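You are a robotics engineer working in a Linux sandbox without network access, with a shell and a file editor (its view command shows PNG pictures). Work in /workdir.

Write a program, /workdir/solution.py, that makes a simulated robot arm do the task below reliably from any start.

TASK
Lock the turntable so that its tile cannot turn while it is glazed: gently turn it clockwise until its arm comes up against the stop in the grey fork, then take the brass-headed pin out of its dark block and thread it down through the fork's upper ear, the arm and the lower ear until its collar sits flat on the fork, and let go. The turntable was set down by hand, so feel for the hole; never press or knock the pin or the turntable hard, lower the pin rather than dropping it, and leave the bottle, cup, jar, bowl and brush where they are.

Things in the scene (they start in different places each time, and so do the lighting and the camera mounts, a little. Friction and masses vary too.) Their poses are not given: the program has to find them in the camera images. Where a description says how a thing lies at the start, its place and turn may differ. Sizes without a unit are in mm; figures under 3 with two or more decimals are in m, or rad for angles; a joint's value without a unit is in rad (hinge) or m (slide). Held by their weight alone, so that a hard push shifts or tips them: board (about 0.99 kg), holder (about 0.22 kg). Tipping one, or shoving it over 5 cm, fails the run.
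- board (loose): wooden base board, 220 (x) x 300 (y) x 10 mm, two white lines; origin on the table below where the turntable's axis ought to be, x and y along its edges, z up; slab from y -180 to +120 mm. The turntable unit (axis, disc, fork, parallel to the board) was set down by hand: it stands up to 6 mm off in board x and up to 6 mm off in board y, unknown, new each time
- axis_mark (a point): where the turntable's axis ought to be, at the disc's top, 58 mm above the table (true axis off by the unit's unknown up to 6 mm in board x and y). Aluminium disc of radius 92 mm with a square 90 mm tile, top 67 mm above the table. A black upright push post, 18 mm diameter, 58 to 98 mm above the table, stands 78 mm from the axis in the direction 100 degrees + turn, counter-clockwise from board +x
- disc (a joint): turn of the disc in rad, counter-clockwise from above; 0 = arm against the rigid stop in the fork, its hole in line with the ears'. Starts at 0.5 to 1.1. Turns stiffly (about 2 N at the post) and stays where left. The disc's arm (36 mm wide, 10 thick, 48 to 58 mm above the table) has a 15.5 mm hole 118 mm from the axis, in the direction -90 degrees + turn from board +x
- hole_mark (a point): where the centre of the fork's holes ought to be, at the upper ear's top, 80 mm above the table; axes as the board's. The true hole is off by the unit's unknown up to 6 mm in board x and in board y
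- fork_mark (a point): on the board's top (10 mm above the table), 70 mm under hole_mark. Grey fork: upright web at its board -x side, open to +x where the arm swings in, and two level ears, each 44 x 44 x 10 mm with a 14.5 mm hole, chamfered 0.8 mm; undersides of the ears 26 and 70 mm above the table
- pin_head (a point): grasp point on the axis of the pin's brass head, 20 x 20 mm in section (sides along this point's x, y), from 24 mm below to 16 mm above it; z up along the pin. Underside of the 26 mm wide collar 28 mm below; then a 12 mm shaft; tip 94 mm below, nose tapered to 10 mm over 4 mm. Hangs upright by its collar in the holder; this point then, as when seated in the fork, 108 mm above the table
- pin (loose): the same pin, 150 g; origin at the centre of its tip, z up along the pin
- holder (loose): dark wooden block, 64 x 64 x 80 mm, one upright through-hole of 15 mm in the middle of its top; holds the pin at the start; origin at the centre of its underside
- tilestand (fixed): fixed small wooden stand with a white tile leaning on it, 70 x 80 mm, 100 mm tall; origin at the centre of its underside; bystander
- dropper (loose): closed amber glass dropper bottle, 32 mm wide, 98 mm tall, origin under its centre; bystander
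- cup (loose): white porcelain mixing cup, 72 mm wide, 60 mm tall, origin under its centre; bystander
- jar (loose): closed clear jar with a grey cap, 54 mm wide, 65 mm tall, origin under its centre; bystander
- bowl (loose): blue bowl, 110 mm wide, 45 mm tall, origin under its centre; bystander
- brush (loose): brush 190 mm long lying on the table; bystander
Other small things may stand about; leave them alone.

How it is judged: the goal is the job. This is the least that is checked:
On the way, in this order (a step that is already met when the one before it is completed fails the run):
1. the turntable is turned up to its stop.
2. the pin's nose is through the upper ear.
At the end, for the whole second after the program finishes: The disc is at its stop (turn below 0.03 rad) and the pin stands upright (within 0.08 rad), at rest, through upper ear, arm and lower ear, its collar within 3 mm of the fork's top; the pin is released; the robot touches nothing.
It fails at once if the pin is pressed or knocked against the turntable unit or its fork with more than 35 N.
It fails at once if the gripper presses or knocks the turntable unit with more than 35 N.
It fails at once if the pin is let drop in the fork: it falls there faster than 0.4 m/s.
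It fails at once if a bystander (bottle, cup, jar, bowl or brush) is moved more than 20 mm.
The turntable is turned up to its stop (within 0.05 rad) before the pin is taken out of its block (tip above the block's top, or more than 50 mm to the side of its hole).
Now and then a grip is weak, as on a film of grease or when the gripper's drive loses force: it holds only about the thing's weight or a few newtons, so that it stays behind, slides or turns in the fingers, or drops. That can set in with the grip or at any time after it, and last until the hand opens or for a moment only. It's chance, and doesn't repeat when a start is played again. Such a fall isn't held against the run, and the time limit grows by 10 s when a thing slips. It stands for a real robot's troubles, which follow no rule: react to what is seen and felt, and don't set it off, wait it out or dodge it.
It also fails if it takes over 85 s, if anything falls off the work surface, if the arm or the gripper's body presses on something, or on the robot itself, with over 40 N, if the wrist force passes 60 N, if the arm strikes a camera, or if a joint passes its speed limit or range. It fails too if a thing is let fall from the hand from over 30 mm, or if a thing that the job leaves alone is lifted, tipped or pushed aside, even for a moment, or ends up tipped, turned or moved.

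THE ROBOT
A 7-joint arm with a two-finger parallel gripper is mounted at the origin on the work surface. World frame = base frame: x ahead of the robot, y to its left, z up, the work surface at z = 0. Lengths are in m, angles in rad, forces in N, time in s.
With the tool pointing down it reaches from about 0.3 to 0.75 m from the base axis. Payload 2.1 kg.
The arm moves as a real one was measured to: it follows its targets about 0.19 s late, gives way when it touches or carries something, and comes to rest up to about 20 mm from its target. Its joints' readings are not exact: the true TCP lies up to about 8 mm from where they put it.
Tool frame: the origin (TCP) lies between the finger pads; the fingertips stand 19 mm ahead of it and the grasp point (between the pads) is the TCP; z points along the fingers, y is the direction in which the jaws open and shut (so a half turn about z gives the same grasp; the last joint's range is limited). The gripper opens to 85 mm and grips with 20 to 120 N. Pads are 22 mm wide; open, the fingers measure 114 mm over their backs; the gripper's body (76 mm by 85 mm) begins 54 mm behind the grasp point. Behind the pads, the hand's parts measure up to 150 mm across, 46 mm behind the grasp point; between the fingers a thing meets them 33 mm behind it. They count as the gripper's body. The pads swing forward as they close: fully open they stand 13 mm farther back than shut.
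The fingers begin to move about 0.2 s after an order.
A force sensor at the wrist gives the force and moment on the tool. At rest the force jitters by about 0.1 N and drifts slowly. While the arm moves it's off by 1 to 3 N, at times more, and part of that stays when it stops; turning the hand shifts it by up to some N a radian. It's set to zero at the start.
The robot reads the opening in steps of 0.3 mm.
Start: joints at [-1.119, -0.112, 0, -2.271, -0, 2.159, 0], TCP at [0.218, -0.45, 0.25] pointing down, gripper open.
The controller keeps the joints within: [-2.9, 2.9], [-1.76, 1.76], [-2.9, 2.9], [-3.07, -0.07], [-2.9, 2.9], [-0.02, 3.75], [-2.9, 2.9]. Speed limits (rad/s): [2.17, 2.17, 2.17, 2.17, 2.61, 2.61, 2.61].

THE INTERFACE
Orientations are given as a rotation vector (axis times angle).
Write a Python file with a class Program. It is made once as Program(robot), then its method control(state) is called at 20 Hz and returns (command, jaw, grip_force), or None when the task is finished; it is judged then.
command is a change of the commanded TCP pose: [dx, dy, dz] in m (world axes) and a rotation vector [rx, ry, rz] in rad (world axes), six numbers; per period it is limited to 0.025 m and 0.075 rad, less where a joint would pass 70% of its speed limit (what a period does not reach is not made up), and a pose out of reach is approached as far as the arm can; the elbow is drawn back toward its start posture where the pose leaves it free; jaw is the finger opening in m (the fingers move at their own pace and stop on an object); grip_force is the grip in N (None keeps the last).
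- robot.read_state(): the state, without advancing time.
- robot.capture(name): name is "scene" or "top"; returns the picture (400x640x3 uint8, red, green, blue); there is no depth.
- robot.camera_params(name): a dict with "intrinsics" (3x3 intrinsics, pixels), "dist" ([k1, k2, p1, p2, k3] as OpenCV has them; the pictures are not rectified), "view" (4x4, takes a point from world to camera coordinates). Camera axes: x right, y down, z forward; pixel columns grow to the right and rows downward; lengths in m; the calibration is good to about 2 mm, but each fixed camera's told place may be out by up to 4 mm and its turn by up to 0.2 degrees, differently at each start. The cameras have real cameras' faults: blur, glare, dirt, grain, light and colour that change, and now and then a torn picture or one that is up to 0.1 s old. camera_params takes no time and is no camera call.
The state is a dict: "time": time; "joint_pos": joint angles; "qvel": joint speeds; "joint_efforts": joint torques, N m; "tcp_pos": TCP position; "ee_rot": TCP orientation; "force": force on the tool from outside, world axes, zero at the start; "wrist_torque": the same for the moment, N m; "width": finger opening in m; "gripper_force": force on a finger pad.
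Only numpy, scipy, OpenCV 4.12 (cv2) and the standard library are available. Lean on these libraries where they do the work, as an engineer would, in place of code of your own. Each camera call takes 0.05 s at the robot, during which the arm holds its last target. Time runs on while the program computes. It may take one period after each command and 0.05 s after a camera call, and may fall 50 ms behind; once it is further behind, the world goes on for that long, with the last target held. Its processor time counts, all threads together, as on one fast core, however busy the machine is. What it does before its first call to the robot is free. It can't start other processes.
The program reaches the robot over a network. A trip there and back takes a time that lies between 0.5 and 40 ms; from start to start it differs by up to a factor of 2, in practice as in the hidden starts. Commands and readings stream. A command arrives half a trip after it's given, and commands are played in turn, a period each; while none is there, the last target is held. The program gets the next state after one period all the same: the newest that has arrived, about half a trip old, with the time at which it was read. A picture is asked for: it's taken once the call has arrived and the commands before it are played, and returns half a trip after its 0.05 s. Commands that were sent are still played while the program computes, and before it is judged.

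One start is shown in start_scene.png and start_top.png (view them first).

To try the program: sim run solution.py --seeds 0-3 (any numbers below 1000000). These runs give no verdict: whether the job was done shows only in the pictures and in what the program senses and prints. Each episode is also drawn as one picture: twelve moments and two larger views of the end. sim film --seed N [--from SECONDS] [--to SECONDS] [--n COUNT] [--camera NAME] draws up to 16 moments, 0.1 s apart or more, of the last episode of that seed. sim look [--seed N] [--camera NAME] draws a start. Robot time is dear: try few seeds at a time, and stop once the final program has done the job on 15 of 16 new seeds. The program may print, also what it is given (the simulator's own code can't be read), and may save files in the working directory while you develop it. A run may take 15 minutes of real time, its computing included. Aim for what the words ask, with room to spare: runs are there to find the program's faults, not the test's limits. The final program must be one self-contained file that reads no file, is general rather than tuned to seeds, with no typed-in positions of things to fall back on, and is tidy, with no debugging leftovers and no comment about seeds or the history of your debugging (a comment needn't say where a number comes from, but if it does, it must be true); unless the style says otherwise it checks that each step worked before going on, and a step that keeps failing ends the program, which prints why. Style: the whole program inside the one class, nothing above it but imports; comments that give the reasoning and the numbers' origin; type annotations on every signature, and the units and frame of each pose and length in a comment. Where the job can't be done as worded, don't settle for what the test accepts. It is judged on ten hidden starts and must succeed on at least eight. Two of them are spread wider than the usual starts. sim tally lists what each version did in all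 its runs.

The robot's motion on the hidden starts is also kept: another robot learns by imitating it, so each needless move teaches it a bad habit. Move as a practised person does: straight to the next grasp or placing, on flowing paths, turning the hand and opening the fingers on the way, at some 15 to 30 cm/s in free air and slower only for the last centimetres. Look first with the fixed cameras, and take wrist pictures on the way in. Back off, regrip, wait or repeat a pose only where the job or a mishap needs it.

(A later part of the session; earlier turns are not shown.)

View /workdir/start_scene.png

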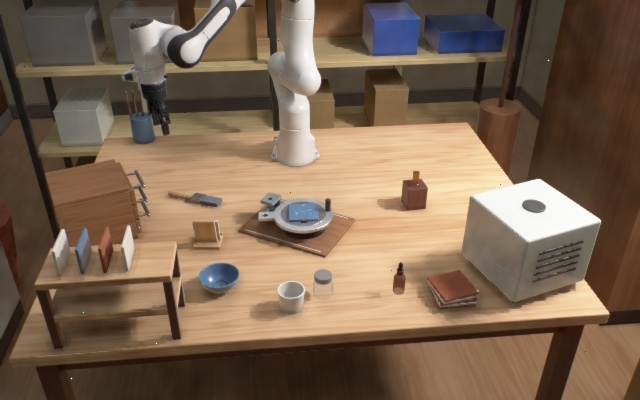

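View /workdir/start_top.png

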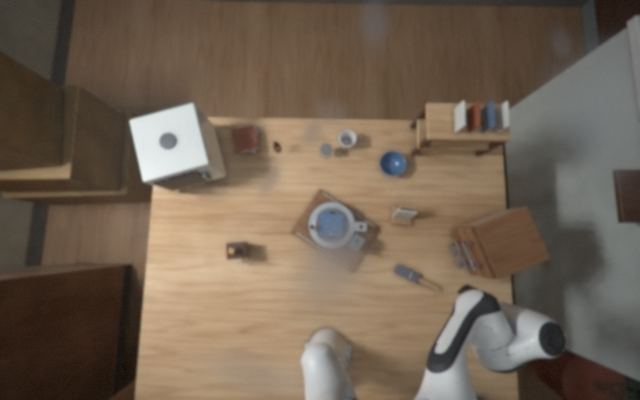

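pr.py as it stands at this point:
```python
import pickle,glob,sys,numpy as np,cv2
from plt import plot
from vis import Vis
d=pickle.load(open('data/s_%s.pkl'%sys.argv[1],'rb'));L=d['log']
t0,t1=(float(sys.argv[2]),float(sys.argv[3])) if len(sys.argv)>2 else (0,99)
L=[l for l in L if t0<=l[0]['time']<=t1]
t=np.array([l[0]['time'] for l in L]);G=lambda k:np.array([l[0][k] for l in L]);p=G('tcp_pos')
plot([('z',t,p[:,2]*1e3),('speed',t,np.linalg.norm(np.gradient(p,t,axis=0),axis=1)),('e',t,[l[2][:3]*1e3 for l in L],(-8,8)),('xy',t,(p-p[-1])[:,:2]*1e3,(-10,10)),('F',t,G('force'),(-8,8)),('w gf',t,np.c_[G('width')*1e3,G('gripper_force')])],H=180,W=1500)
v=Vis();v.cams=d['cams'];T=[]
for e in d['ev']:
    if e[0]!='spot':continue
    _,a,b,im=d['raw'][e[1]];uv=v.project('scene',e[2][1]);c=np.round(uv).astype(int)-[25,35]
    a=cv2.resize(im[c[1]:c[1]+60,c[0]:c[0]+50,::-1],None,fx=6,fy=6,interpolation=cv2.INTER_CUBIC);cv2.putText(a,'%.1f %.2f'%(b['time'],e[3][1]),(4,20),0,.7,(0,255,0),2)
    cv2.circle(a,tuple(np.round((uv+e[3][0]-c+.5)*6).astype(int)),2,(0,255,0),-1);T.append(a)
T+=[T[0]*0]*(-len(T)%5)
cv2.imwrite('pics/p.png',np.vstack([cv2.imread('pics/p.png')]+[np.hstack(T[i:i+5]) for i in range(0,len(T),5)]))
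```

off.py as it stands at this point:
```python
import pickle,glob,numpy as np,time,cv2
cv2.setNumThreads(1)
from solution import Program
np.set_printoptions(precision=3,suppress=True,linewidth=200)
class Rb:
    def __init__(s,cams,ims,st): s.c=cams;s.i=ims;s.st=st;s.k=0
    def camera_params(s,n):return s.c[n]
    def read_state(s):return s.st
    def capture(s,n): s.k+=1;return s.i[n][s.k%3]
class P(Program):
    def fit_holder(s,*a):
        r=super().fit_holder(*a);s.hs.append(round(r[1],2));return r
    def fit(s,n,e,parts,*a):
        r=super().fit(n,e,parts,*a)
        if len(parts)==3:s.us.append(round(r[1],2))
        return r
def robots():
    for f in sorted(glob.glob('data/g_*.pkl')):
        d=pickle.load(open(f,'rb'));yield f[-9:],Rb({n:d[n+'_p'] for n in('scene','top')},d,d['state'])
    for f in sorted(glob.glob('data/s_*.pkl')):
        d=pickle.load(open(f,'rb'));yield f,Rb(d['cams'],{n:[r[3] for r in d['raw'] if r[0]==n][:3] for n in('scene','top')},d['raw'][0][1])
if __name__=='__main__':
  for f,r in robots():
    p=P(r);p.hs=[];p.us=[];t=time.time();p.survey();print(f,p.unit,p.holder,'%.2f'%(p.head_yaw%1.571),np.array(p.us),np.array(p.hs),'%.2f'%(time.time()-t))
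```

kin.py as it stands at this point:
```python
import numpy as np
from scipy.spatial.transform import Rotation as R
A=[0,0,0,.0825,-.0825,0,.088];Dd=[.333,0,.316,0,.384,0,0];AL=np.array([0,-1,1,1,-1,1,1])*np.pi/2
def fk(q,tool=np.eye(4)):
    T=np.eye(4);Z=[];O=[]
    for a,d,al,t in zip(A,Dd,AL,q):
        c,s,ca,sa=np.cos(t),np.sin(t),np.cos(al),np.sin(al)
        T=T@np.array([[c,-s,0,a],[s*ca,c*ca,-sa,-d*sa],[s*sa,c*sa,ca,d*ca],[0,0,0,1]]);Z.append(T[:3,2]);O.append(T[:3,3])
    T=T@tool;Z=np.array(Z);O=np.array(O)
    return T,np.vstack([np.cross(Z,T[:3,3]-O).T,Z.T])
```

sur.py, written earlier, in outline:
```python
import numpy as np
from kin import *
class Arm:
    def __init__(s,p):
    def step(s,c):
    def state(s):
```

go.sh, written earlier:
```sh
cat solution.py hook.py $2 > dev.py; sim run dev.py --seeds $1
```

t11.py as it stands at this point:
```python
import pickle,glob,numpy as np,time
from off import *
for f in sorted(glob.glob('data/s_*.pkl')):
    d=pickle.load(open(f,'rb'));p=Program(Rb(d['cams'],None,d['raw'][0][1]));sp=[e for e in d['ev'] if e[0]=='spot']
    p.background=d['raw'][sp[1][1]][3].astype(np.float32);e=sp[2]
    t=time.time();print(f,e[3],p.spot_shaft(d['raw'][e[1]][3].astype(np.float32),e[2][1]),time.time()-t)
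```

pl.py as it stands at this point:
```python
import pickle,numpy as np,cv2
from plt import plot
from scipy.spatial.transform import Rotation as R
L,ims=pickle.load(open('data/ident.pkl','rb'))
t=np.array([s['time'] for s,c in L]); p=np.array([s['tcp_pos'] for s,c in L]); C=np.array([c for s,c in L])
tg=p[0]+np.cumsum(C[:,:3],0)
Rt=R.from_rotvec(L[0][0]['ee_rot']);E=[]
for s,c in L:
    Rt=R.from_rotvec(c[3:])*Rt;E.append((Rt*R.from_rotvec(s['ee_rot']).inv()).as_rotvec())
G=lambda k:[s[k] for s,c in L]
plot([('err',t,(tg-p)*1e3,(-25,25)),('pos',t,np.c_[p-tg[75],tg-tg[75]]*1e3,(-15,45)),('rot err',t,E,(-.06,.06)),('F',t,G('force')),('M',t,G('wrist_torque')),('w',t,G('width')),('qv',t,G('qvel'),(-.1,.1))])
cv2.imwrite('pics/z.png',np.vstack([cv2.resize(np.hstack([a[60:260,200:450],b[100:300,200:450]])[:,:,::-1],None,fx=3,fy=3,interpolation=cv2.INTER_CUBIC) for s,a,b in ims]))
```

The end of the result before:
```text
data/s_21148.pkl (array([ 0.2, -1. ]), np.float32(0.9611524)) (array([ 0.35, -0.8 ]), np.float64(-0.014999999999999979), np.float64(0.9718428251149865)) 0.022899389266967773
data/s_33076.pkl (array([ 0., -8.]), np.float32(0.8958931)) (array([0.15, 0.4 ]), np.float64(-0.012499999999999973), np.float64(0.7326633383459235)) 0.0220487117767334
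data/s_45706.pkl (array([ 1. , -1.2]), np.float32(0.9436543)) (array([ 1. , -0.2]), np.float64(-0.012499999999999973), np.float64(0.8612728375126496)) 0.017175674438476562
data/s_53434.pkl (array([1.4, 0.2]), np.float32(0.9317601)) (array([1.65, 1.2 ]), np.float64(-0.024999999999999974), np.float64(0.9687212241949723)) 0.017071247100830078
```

```bash
cd /workdir; bash go.sh 5-16 | grep -v "peaks\|printed\|drawn\| off "
```

```text
seed 5: ran (18.06 s, 0.18 s of it while the program computed)
    3.27   spot [ 0.4 -1.6] 0.97
    7.99   spot [ 6.6 -2. ] 0.96
    8.04   refit [-0.6  0.3  5.1] turn 0.303
    11.21   spot [-1.4 -2.2] 0.97
    13.43   spot [-0.4 -1.4] 0.97
    15.64   spot [-0.2 -1. ] 0.98
    Giving up: the disc does not stay at its stop.
    id 40367
seed 6: ran (31.35 s, 0.19 s of it while the program computed)
    3.23   spot [ 0.2 -1.6] 0.97
    9.04   spot [-0.4 -0.2] 0.97
    9.09   refit [-0.1 -0.5 -1. ] turn -0.000
    10.39 hold [ 0.2 -0.  96.2] w 19.2 gf 59
    14.21   shaft [0.6 0.4] lean -0.012 q 0.97
    14.21   tip [ 0.4 -1.6 97.1] moved [ 0.6  1.6 -0.9]
    15.51 TOUCH depth 1.2 at [ 0.8  0.8 -1.2]
    15.51   tip [ 1.4 -1.9 96. ] moved [1.  0.  1.1]
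    23.51 search False [ 1.8 -5.2  0.2]
    25.03   shaft [0.1 1. ] lean -0.012 q 0.97
    25.03   tip [ 2.9 -2.6 97.9] moved [ 1.7  0.3 -1.9]
    28.53 home True [ 0.2 -0.3 -1.7] Fmax [1.4 1.  6.8]
    29.83   spot [-0.8  0. ] 0.98
    The turntable is locked.
    id 21623
seed 7: ran (21.09 s, 0.19 s of it while the program computed)
    4.17   spot [-0.2 -2. ] 0.98
    10.34   spot [-0.6  0. ] 0.94
    10.39   refit [-0.3  0.  -2.8] turn -0.005
    11.64 hold [ 0.6 -0.  96.2] w 19.2 gf 60
    14.75   shaft [ 0.3 -0.6] lean 0.000 q 0.96
    14.75   tip [ 0.6 -1.2 94.9] moved [-0.6  1.1  1.2]
    18.30 home True [ 1.1 -0.1  0.5] Fmax [1.6 0.6 4.7]
    19.60   spot [-0.2  0. ] 0.88
    The turntable is locked.
    id 39490
seed 8: ran (55.83 s, 0.22 s of it while the program computed)
    3.65   spot [ 0.  -1.2] 0.96
    9.07   spot [-1.2 -0.2] 0.95
    9.12   refit [-1.8 -0.9 13.6] turn 0.012
    10.37 hold [-1.  -0.  95.5] w 19.2 gf 59
    14.12   shaft [ 1.  -0.6] lean 0.000 q 0.84
    14.12   tip [-2.4 -2.4 94.3] moved [-0.5  2.7  1.2]
    14.38 GRIP DIP 27.120017409324646 0.01976
    15.38 TOUCH depth 0.2 at [-0.3  0.1 -0.2]
    15.38   tip [-2.3 -2.4 94.1] moved [ 0.2 -0.   0.2]
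    23.38 search False [ 4.6 -3.6 -1.7]
    24.89   shaft [ 0.5 -1.4] lean 0.000 q 0.90
    24.89   tip [-4.9 -3.2 91.4] moved [-2.1  1.7  2.7]
    26.14 TOUCH depth -0.8 at [ 0.5 -0.2  0.8]
    26.14   tip [-5.6 -3.  92.1] moved [-0.8  0.1 -0.7]
    34.14 search False [ 0.9 -6.2 -0. ]
    35.65   shaft [ 0.3 -1.2] lean -0.015 q 0.90
    35.65   tip [-7.8 -3.5 89.9] moved [-1.9  1.2  2.3]
    36.75 TOUCH depth -2.2 at [ 0.7 -1.9  2.2]
    36.75   tip [-10.   -2.8  91.9] moved [-2.3  0.2 -2.1]
    44.75 search False [-4.5 -4.5  0.4]
    46.27   shaft [-0.1  0. ] lean 0.000 q 0.90
    46.27   tip [-9.9 -2.4 91.9] moved [-0.  -0.4  0. ]
    47.47 TOUCH depth -0.1 at [-0.1 -2.4  0.1]
    47.47   tip [-10.   -2.4  92. ] moved [-0.1  0.  -0.1]
    49.82 search True [ 1.5  1.8 -3. ]
    53.32 home False [ 3.6  1.  20.5] Fmax [1.8 2.  8.2]
    Giving up: the pin does not go through the fork.
    id 9560
seed 9: ran (20.78 s, 0.17 s of it while the program computed)
    3.59   spot [ 1.6 -0.4] 0.96
    9.66   spot [-1.  -0.2] 0.94
    9.71   refit [-0.6  0.2  3.6] turn -0.018
    11.01 hold [ 0.3 -0.  95.7] w 19.8 gf 59
    14.43   shaft [1.5 0.4] lean -0.015 q 0.97
    14.43   tip [ 2.  -3.3 96.8] moved [ 0.7  3.7 -1. ]
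    17.98 home True [ 0.5 -0.  -0.9] Fmax [1.2 0.8 3.7]
    19.27   spot [-0.8  0. ] 0.92
    The turntable is locked.
    id 50857
seed 10: ran (20.6 s, 0.23 s of it while the program computed)
    3.22   spot [ 1.2 -1. ] 0.97
    9.03   spot [-0.6  0.2] 0.97
    9.08   refit [-0.4  0.4 -4.2] turn -0.004
    10.38 hold [-1.5 -0.  96.1] w 19.2 gf 60
    14.30   shaft [ 0.6 -0.4] lean 0.015 q 0.96
    14.30   tip [-3.  -1.1 95.4] moved [-0.5  1.8  0.7]
    17.80 home True [ 1.  -0.5  0.2] Fmax [1.9 1.  5. ]
    19.10   spot [-0.6  0.2] 0.89
    The turntable is locked.
    id 12544
seed 11: ran (21.43 s, 0.17 s of it while the program computed)
    3.77   spot [-0.2 -2.2] 0.95
    10.13   spot [-0.4 -0.4] 0.96
    10.18   refit [-0.4  0.   3.7] turn -0.000
    11.43 hold [ 0.4 -0.  95.1] w 19.2 gf 59
    15.05   shaft [0.6 0.8] lean -0.025 q 0.89
    15.05   tip [ 1.9 -1.3 96.8] moved [ 1.2  1.6 -1.8]
    18.65 home True [ 0.7  0.1 -2.3] Fmax [1.3 0.6 4.9]
    19.95   spot [-0.6  0.2] 0.94
    The turntable is locked.
    id 56161
seed 12: ran (32.17 s, 0.21 s of it while the program computed)
    3.75   spot [ 0.4 -0.4] 0.92
    9.17   spot [-1.2  0.4] 0.95
    9.22   refit [-1.9  0.5  1.4] turn -0.020
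    10.52 hold [-1.1 -0.  95.5] w 19.2 gf 60
    14.13   shaft [ 1.4 -1. ] lean 0.025 q 0.82
    14.13   tip [-3.2 -2.9 93.4] moved [-1.   3.4  2. ]
    15.33 TOUCH depth -1.3 at [ 0.2 -0.2  1.3]
    15.33   tip [-4.2 -2.6 94.6] moved [-1.1  0.1 -1.2]
    23.33 search False [ 0.2 -5.4  0.1]
    24.85   shaft [ 0.3 -0.6] lean 0.000 q 0.94
    24.85   tip [-5.4 -3.3 93.5] moved [-0.9  1.1  1.1]
    28.30 home True [ 1.  -0.7  1.3] Fmax [1.5 0.9 3.8]
    29.65   spot [-1.   3.2] 0.92
    Giving up: the pin is lost.
    id 28514
seed 13: ran (20.93 s, 0.22 s of it while the program computed)
    3.86   spot [ 0.6 -1. ] 0.95
    10.07   spot [1. 0.] 0.97
    10.12   refit [-0.8  0.1  1.1] turn -0.019
    11.42 hold [ 0.5  0.  95.8] w 19.2 gf 60
    14.53   shaft [0.3 0.4] lean -0.015 q 0.96
    14.53   tip [ 1.  -0.9 96.6] moved [ 0.6  0.8 -0.8]
    18.13 home True [ 1.  -0.3 -0.8] Fmax [1.4 1.1 3.7]
    19.43   spot [-0.4  0.2] 0.97
    The turntable is locked.
    id 47216
seed 14: ran (21.52 s, 0.17 s of it while the program computed)
    3.62   spot [ 1.  -1.6] 0.96
    9.19   spot [0. 0.] 0.96
    9.24   refit [-0.1 -0.8 -1. ] turn 0.002
    10.54 hold [ 0.9 -0.  97.1] w 19.5 gf 58
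    14.12   shaft [2.  0.6] lean -0.052 q 0.96
    14.12   tip [ 3.  -4.5 98.4] moved [ 1.4  4.8 -1.3]
    17.62 home True [ 0.8  0.5 -0.5] Fmax [0.9 1.5 4. ]
    18.97   spot [-0.2  4.4] 0.86
    Giving up: the pin is lost.
    id 20585
seed 15: ran (22.26 s, 0.21 s of it while the program computed)
    3.92   spot [ 1.2 -1.2] 0.98
    11.09   spot [0.6 0.2] 0.96
    11.14   refit [-0.9  0.4 16.4] turn -0.003
    12.44 hold [ 1.3 -0.  95.5] w 19.2 gf 59
    15.18   shaft [-0.1 -1. ] lean 0.013 q 0.96
    15.18   tip [ 0.1 -0.7 93.4] moved [-1.3 -0.2  2.1]
    16.38 TOUCH depth -1.2 at [0.7 0.5 1.2]
    16.38   tip [-0.5 -1.4 94.5] moved [-1.   0.1 -1. ]
    17.38 search True [-0.2 -1.8 -3.5]
    19.38 home True [ 0.3 -1.2  0.5] Fmax [1.5 0.8 4.3]
    20.73   spot [-1.4  0.2] 0.86
    The turntable is locked.
    id 46924
seed 16: ran (19.78 s, 0.21 s of it while the program computed)
    3.25   spot [ 0.8 -1.2] 0.98
    9.32   spot [0.6 0.4] 0.97
    9.37   refit [-0.6  0.5  1.6] turn -0.013
    10.67 hold [ 0.2 -0.  95.9] w 19.5 gf 59
    13.23   shaft [0. 0.] lean -0.012 q 0.97
    13.23   tip [ 0.2 -0.  95.9] moved [ 0. -0. -0.]
    16.98 home True [ 0.5 -0.3 -0.8] Fmax [2.5 0.7 7.9]
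    18.28   spot [-0.8  0.2] 0.92
    The turntable is locked.
    id 61727
12 run
```

```bash
cd /workdir; python3 pr.py 40367; cp pics/p.png pics/p1.png; python3 pr.py 21623 13.5 30;cp pics/p.png pics/p2.png; python3 pr.py 9560 13.5 56; cat > t12.py <<'E'
import pickle,glob,numpy as np,time,cv2
from off import *
T=[]
for f in sorted(glob.glob('data/s_*.pkl')):
    d=pickle.load(open(f,'rb'));p=Program(Rb(d['cams'],None,d['raw'][0][1]));sp=[e for e in d['ev'] if e[0]=='spot'];sh=[e for e in sp if e[2][0] is None]
    if not sh or sp[-1][2][0] is None: continue
    col=[]
    for e in (sh[0],sp[-1]):
        im=d['raw'][e[1]][3];uv=p.project('scene',e[2][1]);c=np.round(uv).astype(int)-[11,36 if e is sh[0] else 18]
        a=cv2.resize(im[c[1]:c[1]+(52 if e is sh[0] else 30),c[0]:c[0]+22,::-1],None,fx=9,fy=9,interpolation=cv2.INTER_CUBIC)
        for z in (0,.02,.04,.06,.08): cv2.circle(a,tuple(np.round((p.project('scene',e[2][1]+[0,0,z])+(e[3][0] if e is sh[0] else 0)-c+.5)*9-.5).astype(int)),1,(0,255,0),-1)
        cv2.putText(a,f[7:-4],(0,14),0,.5,(0,255,0));col.append(a)
    T.append(np.vstack(col))
cv2.imwrite('pics/z.png',np.hstack(T))
E
python3 t12.py
```

View /workdir/pics/p1.png

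View /workdir/pics/p2.png

View /workdir/pics/p.png

View /workdir/pics/z.png

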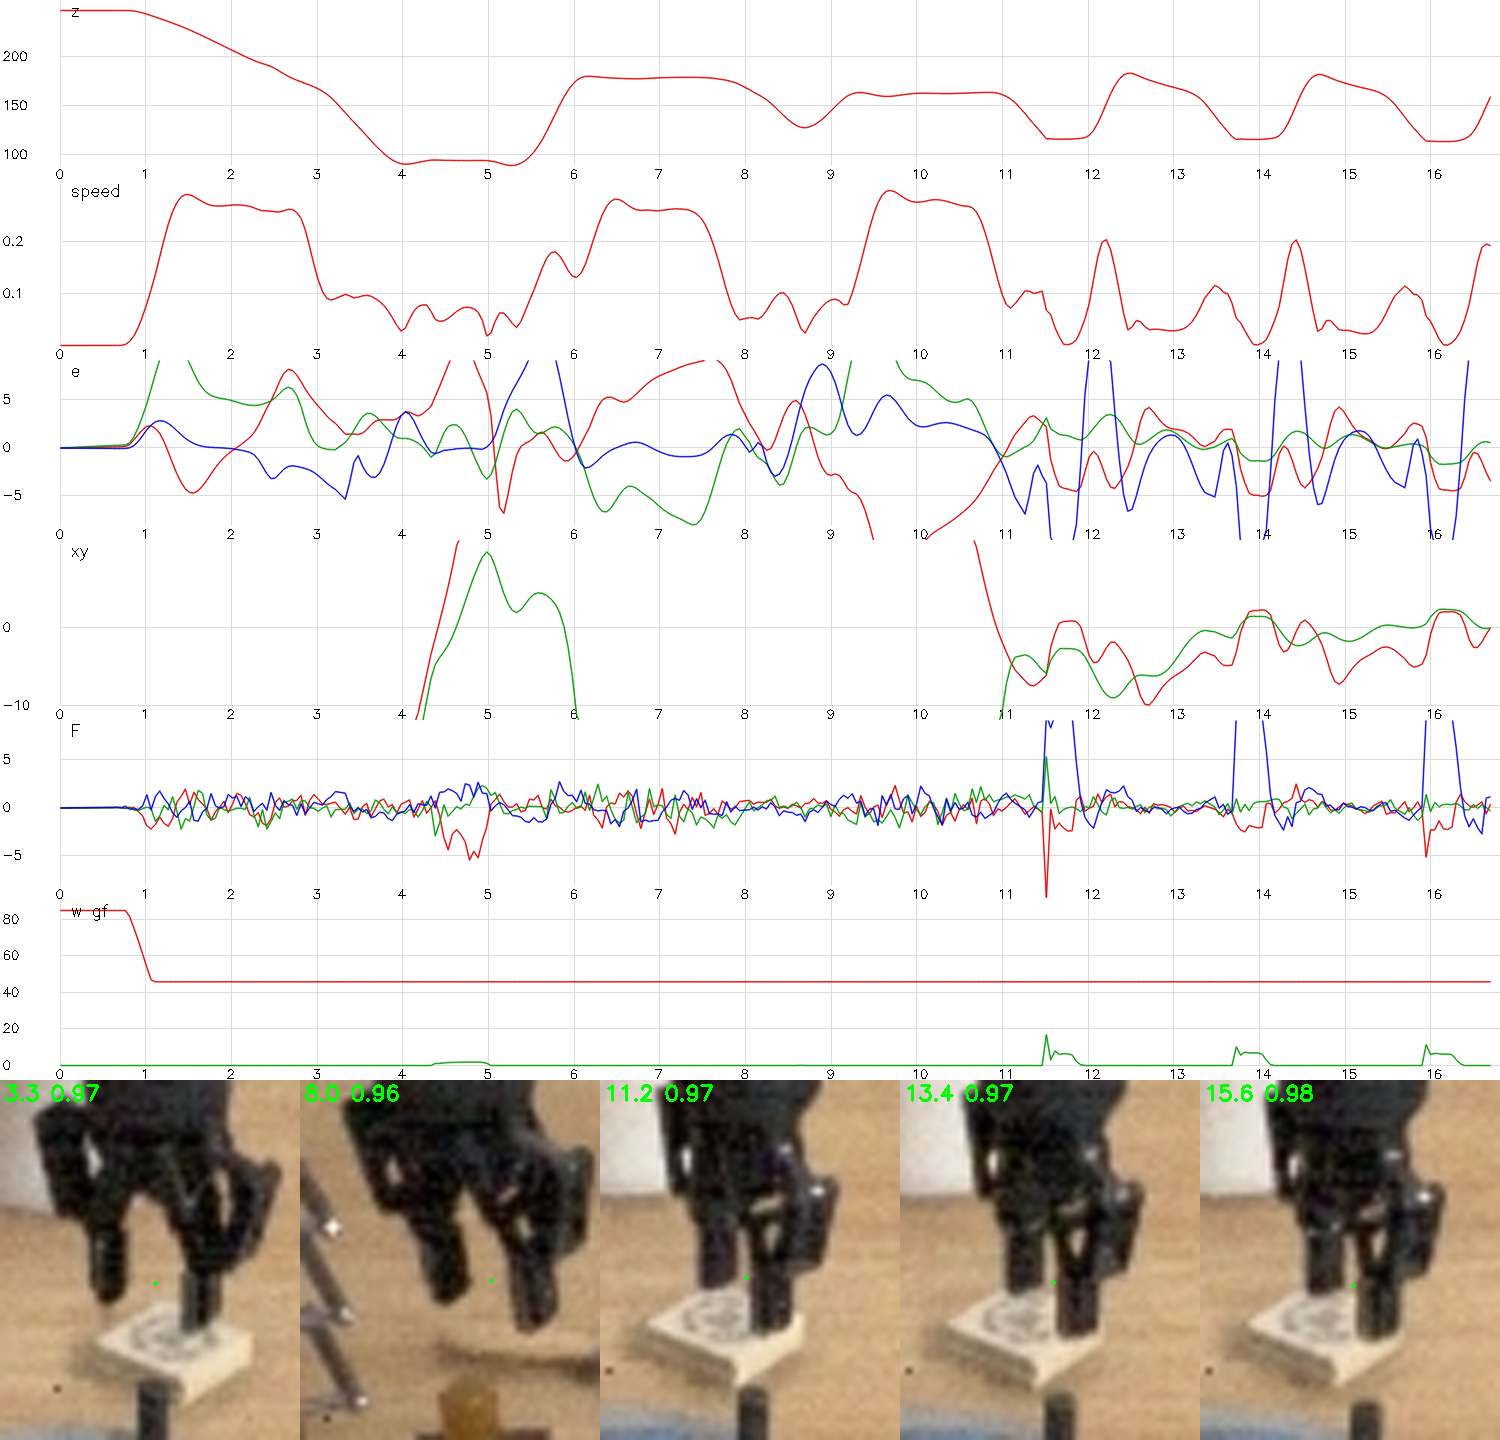

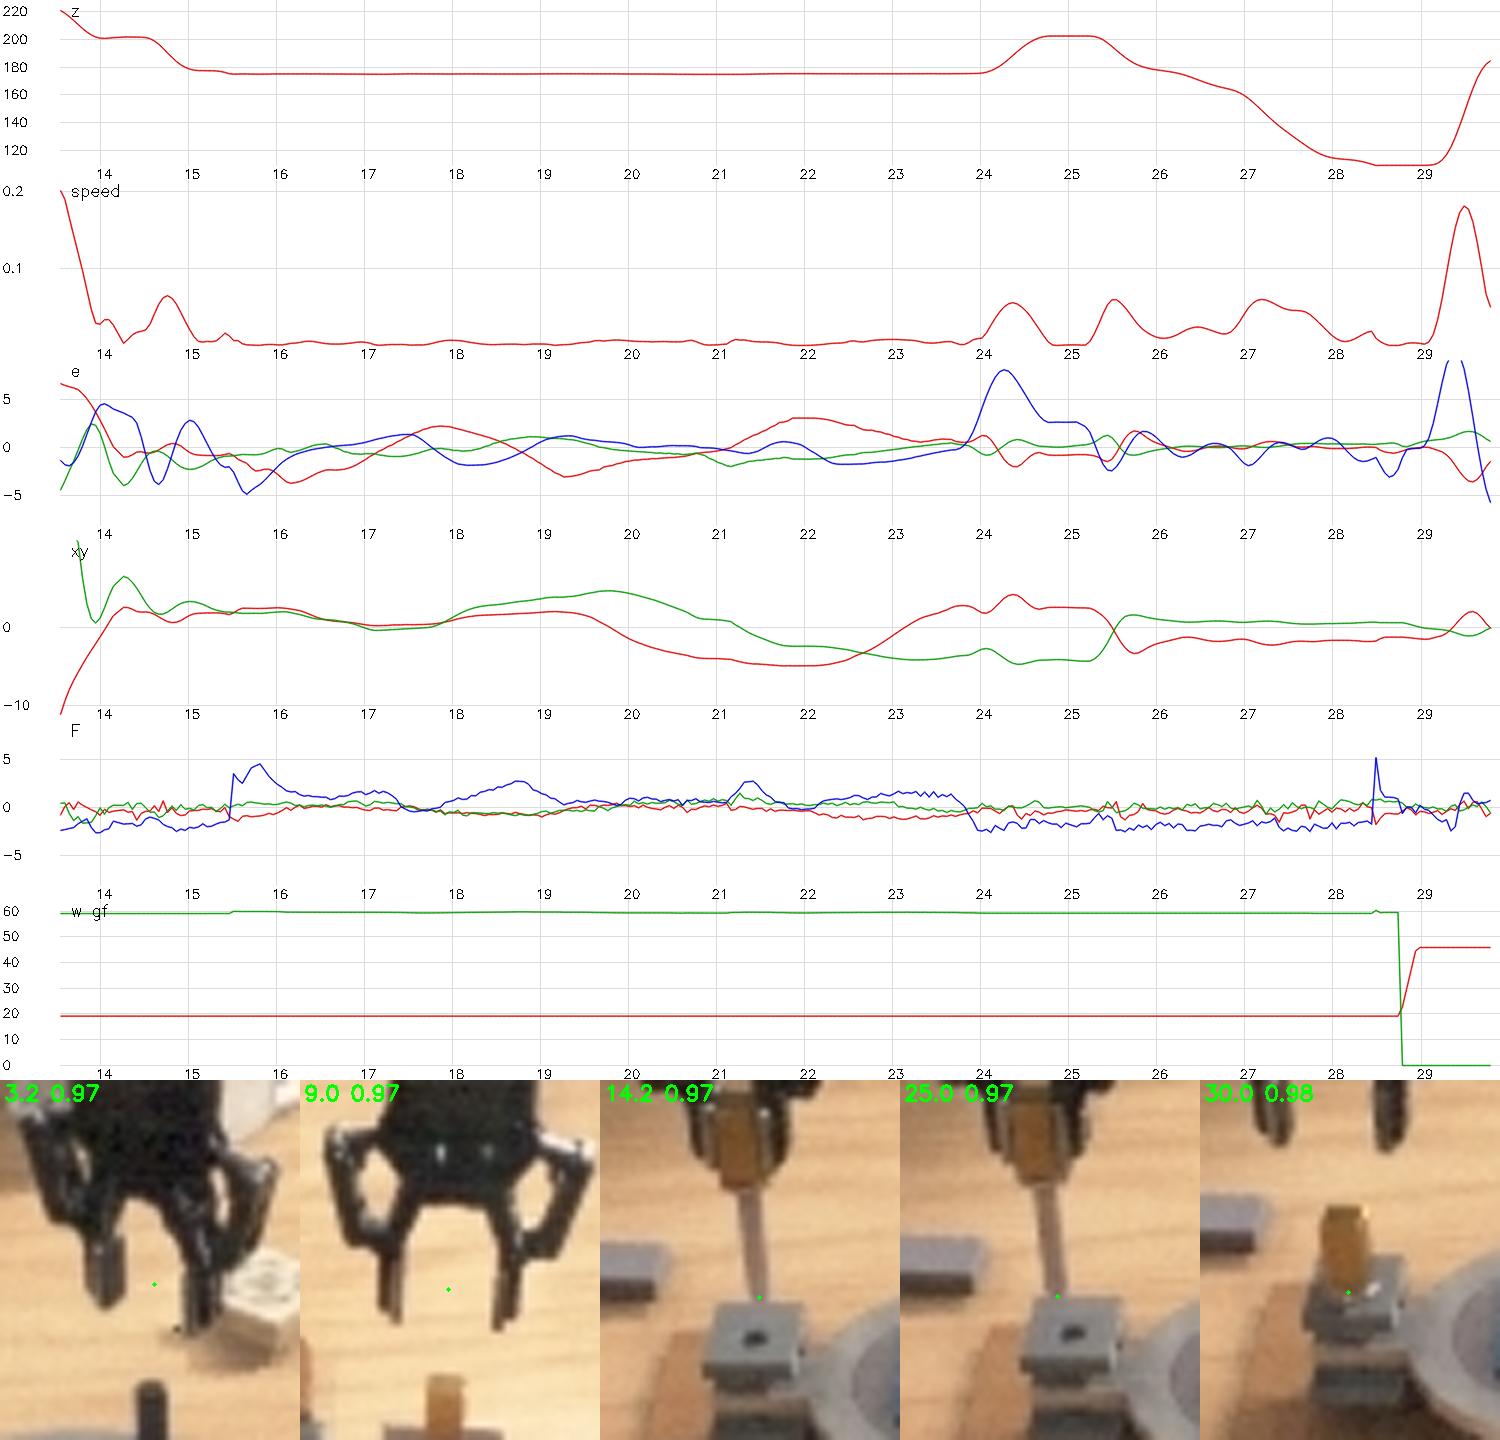

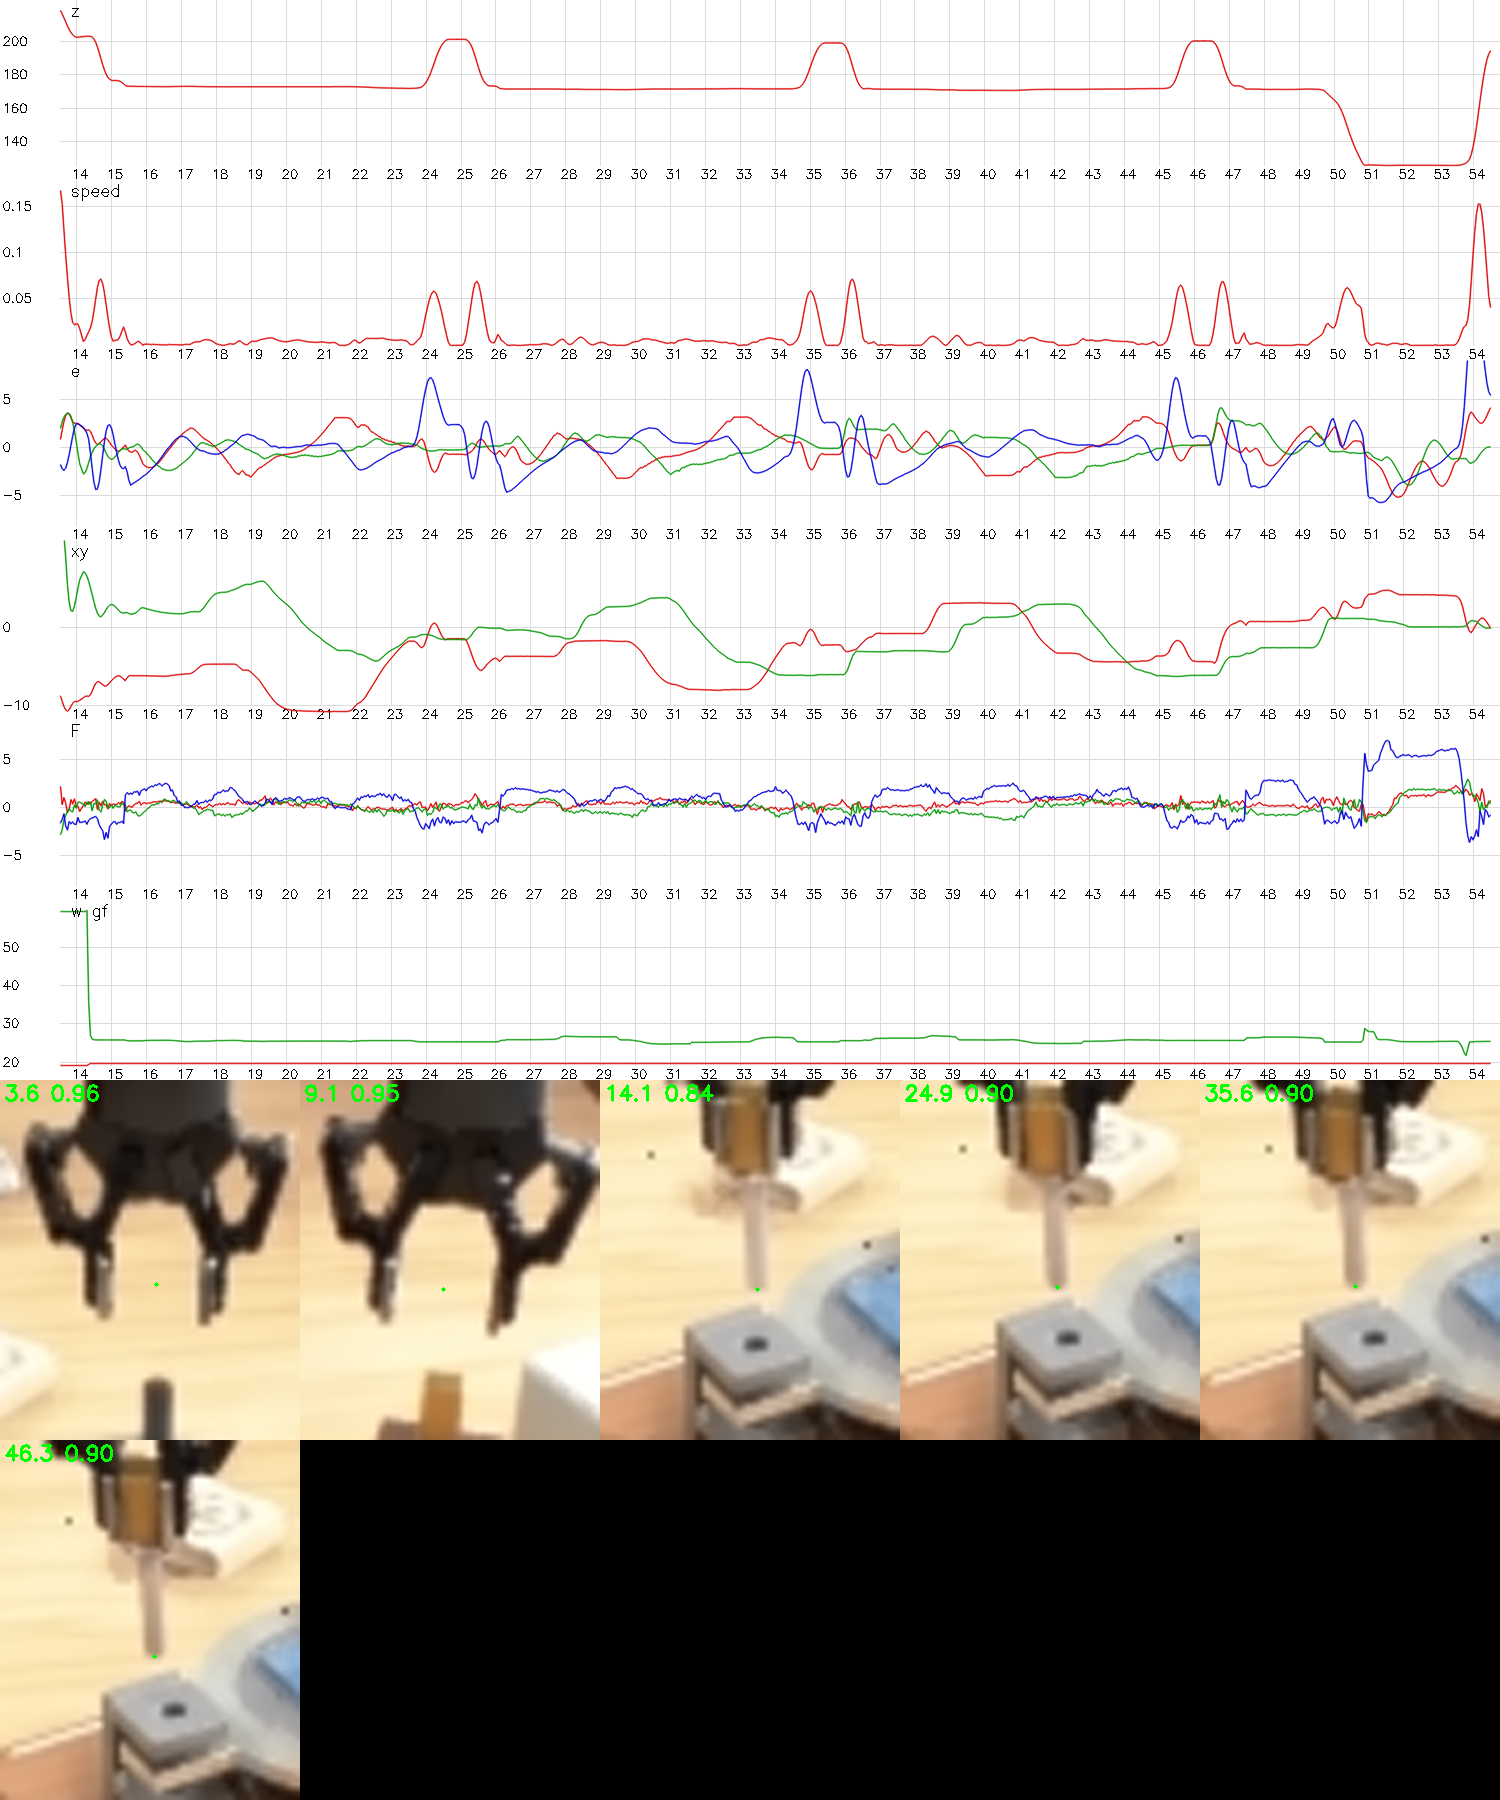

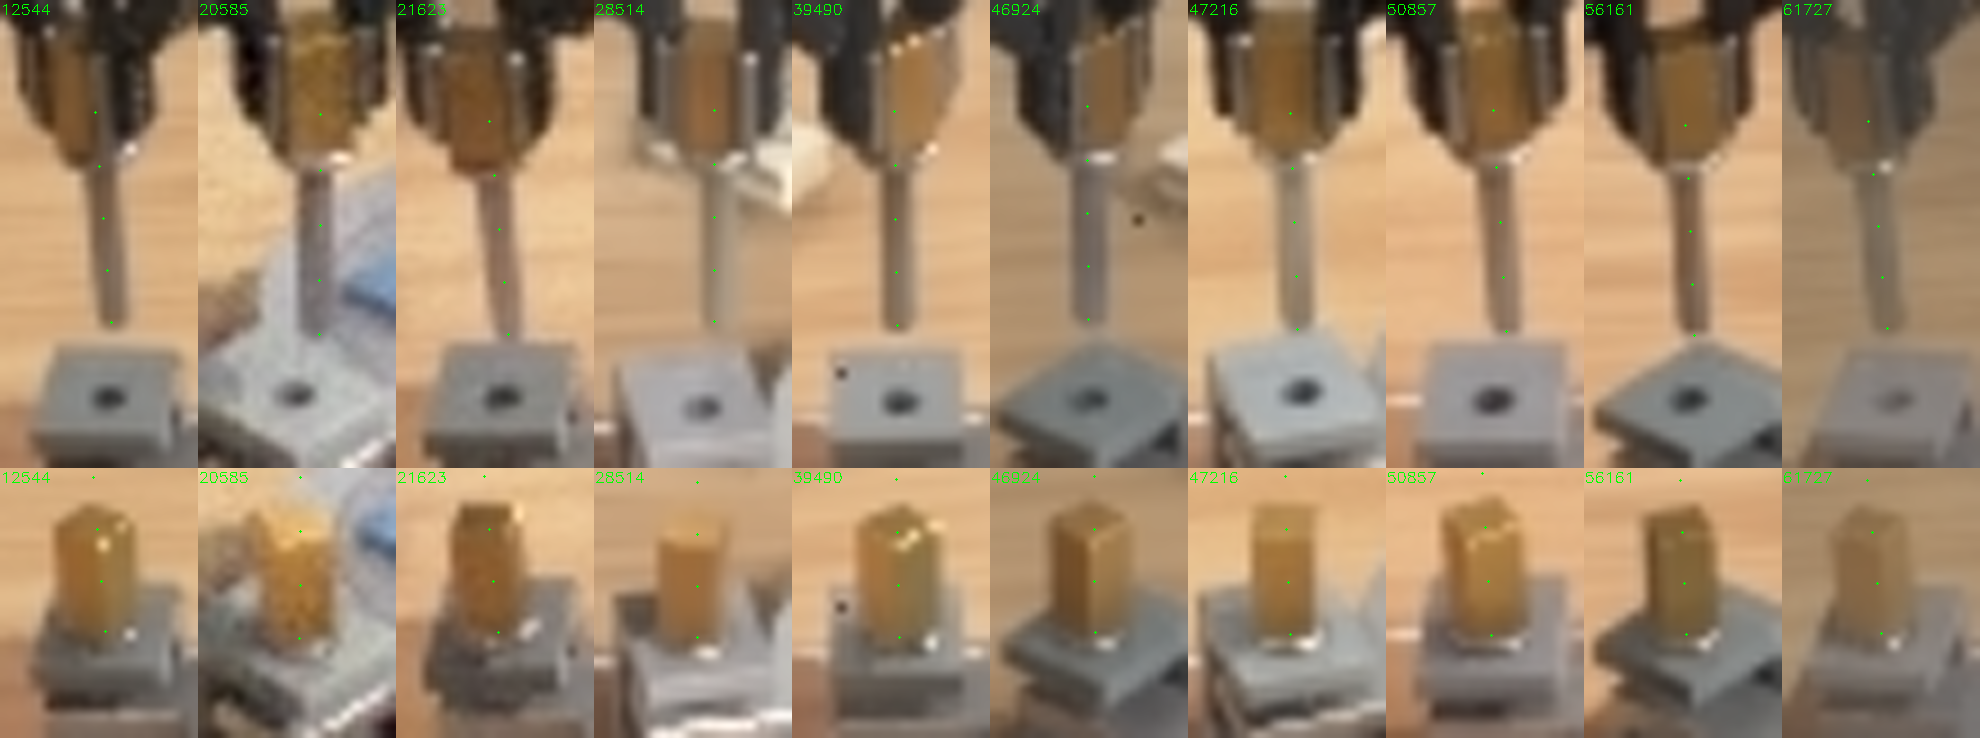

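```bash
cd /workdir; cat > cal.py <<'E'
import pickle,glob,numpy as np,os
from off import *
from kin import fk
from sur import TOOL
from scipy.optimize import least_squares
def load(f):
    d=pickle.load(open(f,'rb'));p=Program(Rb(d['cams'],{n:[r[3] for r in d['raw'] if r[0]==n][:3] for n in('scene','top')},d['raw'][0][1]))
    got={};o=p.find_unit
    def fu(*a): got['u']=o(*a);return got['u']
    p.find_unit=fu;p.survey();sp=[e for e in d['ev'] if e[0]=='spot'];sh=[e for e in sp if e[2][0] is None];L=d['log']
    if not sh: return None
    r=dict(name=f[7:-4],cams=d['cams'],top=(got['u']['top']-got['u']['scene'])[:2],holder=p.holder,post=p.post(p.unit[2]+p.POST_BEARING))
    p.refit_unit(d['raw'][sp[1][1]][3].astype(np.float32));r['hole']=p.hole()
    def ob(e):
        _,a,b,im=d['raw'][e[1]];return a['joint_pos']*.65+b['joint_pos']*.35,p.project('scene',e[2][1])+e[3][0]
    r['f']=[ob(sp[0]),ob(sp[1])];r['sh']=ob(sh[0]);r['post_st']=[e for e in d['ev'] if e[0]=='off' and len(e[1][1])==1][0][2]
    i=[k for k,l in enumerate(L) if l[0]['gripper_force']>40][0];r['g']=L[i+2][0]['joint_pos']
    j=[k for k,l in enumerate(L) if l[0]['gripper_force']>40 and l[0]['tcp_pos'][2]<.135 and k>i+60]
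    r['home']=L[j[-1]-14][0]['joint_pos'] if j and min(l[0]['gripper_force'] for l in L[i+3:j[-1]])>45 else None
    r['seat']=L[j[-1]-3][0]['joint_pos'] if j else None
    return r
if os.path.exists('data/cal.pkl'): C=pickle.load(open('data/cal.pkl','rb'))
else: C={}
for f in sorted(glob.glob('data/s_*.pkl')):
    if f not in C: C[f]=load(f)
pickle.dump(C,open('data/cal.pkl','wb'));RS=[r for r in C.values() if r]
def resid(r,dq,cam):
    p=Program.__new__(Program);p.cameras=r['cams'];c=np.r_[cam,0];o=[]
    T=lambda q:fk(q+dq,TOOL)[0]
    o+=list((r['top']-cam)/.003)
    for (q,uv),sv in zip(r['f'],(.5,.35)): o+=list((uv-p.project('scene',T(q)[:3,3]-c))/[.25,sv])
    s=r['post_st'];M=T(s['joint_pos']);n=M[:3,1]*np.sign(M[0,1]);o.append((n@(M[:3,3]-c-r['post'])-(s['width']/2-.009))/.0015)
    G=T(r['g']);tip=np.r_[r['holder'][:2],.014]+c;head=tip+[0,0,.097];drag=G[:3,1]*(G[:3,1]@(head-G[:3,3]));o.append(G[:3,1]@drag/1)
    loc=np.linalg.inv(G)@np.r_[tip,1];loc[1]=0
    o+=list((r['sh'][1]-p.project('scene',(T(r['sh'][0])@loc)[:3]-c))/[.25,.45])
    if r['home'] is not None:
        o+=list(((T(r['home'])@(loc-[0,0,.03,0]))[:2]-cam-r['hole'][:2])/.0013);o.append(((T(r['seat'])@loc)[2]-.014)/.0006)
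    else:o+=[0,0,0]
    return np.array(o)
SC=np.array([3,3,.25,.5,.25,.35,1.5,1e3,.25,.45,1.3,1.3,.6])
for sig in (1e-5,.001,.002,.004):
    def F(x):
        X=x[7:].reshape(-1,9);return np.r_[x[:7]/.015,np.concatenate([np.r_[resid(r,x[:7]+y[:7]*sig,y[7:]*[.007,.0035]),y] for r,y in zip(RS,X)])]
    n=len(RS);S=np.zeros((7+22*n,7+9*n));S[:,:7]=1
    for k in range(n):S[7+22*k:29+22*k,7+9*k:16+9*k]=1
    s=least_squares(F,np.zeros(7+9*n),jac_sparsity=S,x_scale=np.r_[[.003]*7,np.ones(9*n)],max_nfev=12);J=s.jac.toarray()
    Rm=s.fun[7:].reshape(n,-1)[:,:13]*SC
    print(sig,'cost %.1f evid %.1f'%(s.cost,s.cost+.5*np.linalg.slogdet(J.T@J)[1]),s.x[:7]*1e3,'\n mean',Rm.mean(0).round(2),'\n std',Rm.std(0).round(2))
    if sig==1e-5:
        for r,m in zip(RS,Rm):print(r['name'],m.round(1))
E
OMP_NUM_THREADS=1 python3 cal.py; sim tally
```

```text
1e-05 cost 79.1 evid 166.6 [ -0.413  -1.239   4.342   3.006   8.216 -29.225   1.086] 
 mean [-0.87  0.27  0.15 -0.31 -0.24 -0.07 -0.38 -0.28  0.06  0.1   0.37 -0.65 -0.25] 
 std [2.5  1.79 0.23 0.21 0.25 0.18 0.63 0.77 0.25 0.61 1.71 1.01 0.66]
12544 [-0.9 -0.6  0.  -0.3 -0.   0.  -0.2 -0.8  0.  -0.  -0.1 -0.3 -0.7]
20585 [-4.1  3.  -0.1 -0.  -0.1  0.   0.4  0.4  0.3  1.  -1.3  0.   1.3]
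21623 [-3.3 -1.5 -0.  -0.4 -0.1 -0.1 -0.5 -1.2 -0.1  0.1 -0.7 -1.4  0.1]
28514 [ 1.1  1.8  0.1 -0.1 -0.6  0.3  0.4  0.3  0.4 -0.9  4.9 -3.4 -0.9]
39490 [-2.  -2.   0.7 -0.6 -0.8 -0.3 -0.2  1.2  0.3  0.2 -1.8 -0.6 -0.8]
46924 [ 0.6  2.2  0.3 -0.3 -0.1 -0.  -0.  -0.4 -0.4 -0.5  1.3 -0.8 -0.5]
47216 [ 0.9  1.9  0.1 -0.2 -0.1 -0.1 -0.8  0.2 -0.   0.8 -0.5 -0.5  0.4]
50857 [ 4.8  0.6  0.4 -0.  -0.2 -0.2 -0.8 -1.7 -0.2  0.5  0.4  0.7  0.2]
56161 [-3.7  0.4  0.2 -0.4 -0.2 -0.3 -0.7 -0.7 -0.1  0.6  1.2 -0.1 -0.8]
61727 [-2.2 -2.9 -0.1 -0.3  0.1  0.1  0.1 -0.2 -0.   0.2  0.6 -0.8 -0.9]
9560 [-1.   0.2 -0.  -0.6 -0.4 -0.1 -1.9 -0.2  0.3 -0.8  0.   0.   0. ]
0.001 cost 69.7 evid 161.4 [ -0.021  -1.107   4.335   3.404   7.493 -29.89    0.948] 
 mean [-0.86  0.22  0.12 -0.29 -0.2  -0.06 -0.38 -0.38  0.05  0.1   0.41 -0.59 -0.27] 
 std [2.42 1.79 0.19 0.17 0.21 0.1  0.6  0.65 0.22 0.54 1.32 0.97 0.62]
0.002 cost 60.2 evid 159.4 [  0.376  -1.005   4.336   3.789   6.868 -30.48    1.011] 
 mean [-0.86  0.15  0.09 -0.27 -0.16 -0.06 -0.41 -0.49  0.04  0.12  0.41 -0.52 -0.29] 
 std [2.38 1.96 0.16 0.16 0.18 0.1  0.66 0.56 0.18 0.48 0.97 0.92 0.58]
0.004 cost 51.0 evid 163.7 [  1.209  -1.118   3.961   3.909   5.92  -30.659   0.924] 
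 mean [-0.87  0.07  0.06 -0.25 -0.12 -0.05 -0.45 -0.58  0.03  0.13  0.38 -0.44 -0.31] 
 std [2.38 2.2  0.13 0.16 0.14 0.09 0.7  0.51 0.13 0.41 0.71 0.83 0.53]
version 1, grab.py: 2 runs, on seeds 0-1; peak wrist force 0 N, highest fall 0 mm, largest shift of a thing to be left alone 0 mm
version 2, grab.py: 12 runs, on seeds 2-13; peak wrist force 0 N, highest fall 0 mm, largest shift of a thing to be left alone 0 mm
version 3, ident.py: 1 runs, on seeds 7; peak wrist force 1 N, highest fall 0 mm, largest shift of a thing to be left alone 0 mm
version 4, dev.py: 2 runs, on seeds 4,7; peak wrist force 9 N, highest fall 0 mm, largest shift of a thing to be left alone 6 mm
version 5, dev.py: 4 runs, on seeds 0-3; peak wrist force 0 N, highest fall 0 mm, largest shift of a thing to be left alone 0 mm
version 6, dev.py: 4 runs, on seeds 0-3; peak wrist force 8 N, highest fall 0 mm, largest shift of a thing to be left alone 1 mm
version 7, dev.py: 12 runs, on seeds 5-16; peak wrist force 21 N, highest fall 0 mm, largest shift of a thing to be left alone 3 mm
The program as it stands hasn't run.
```

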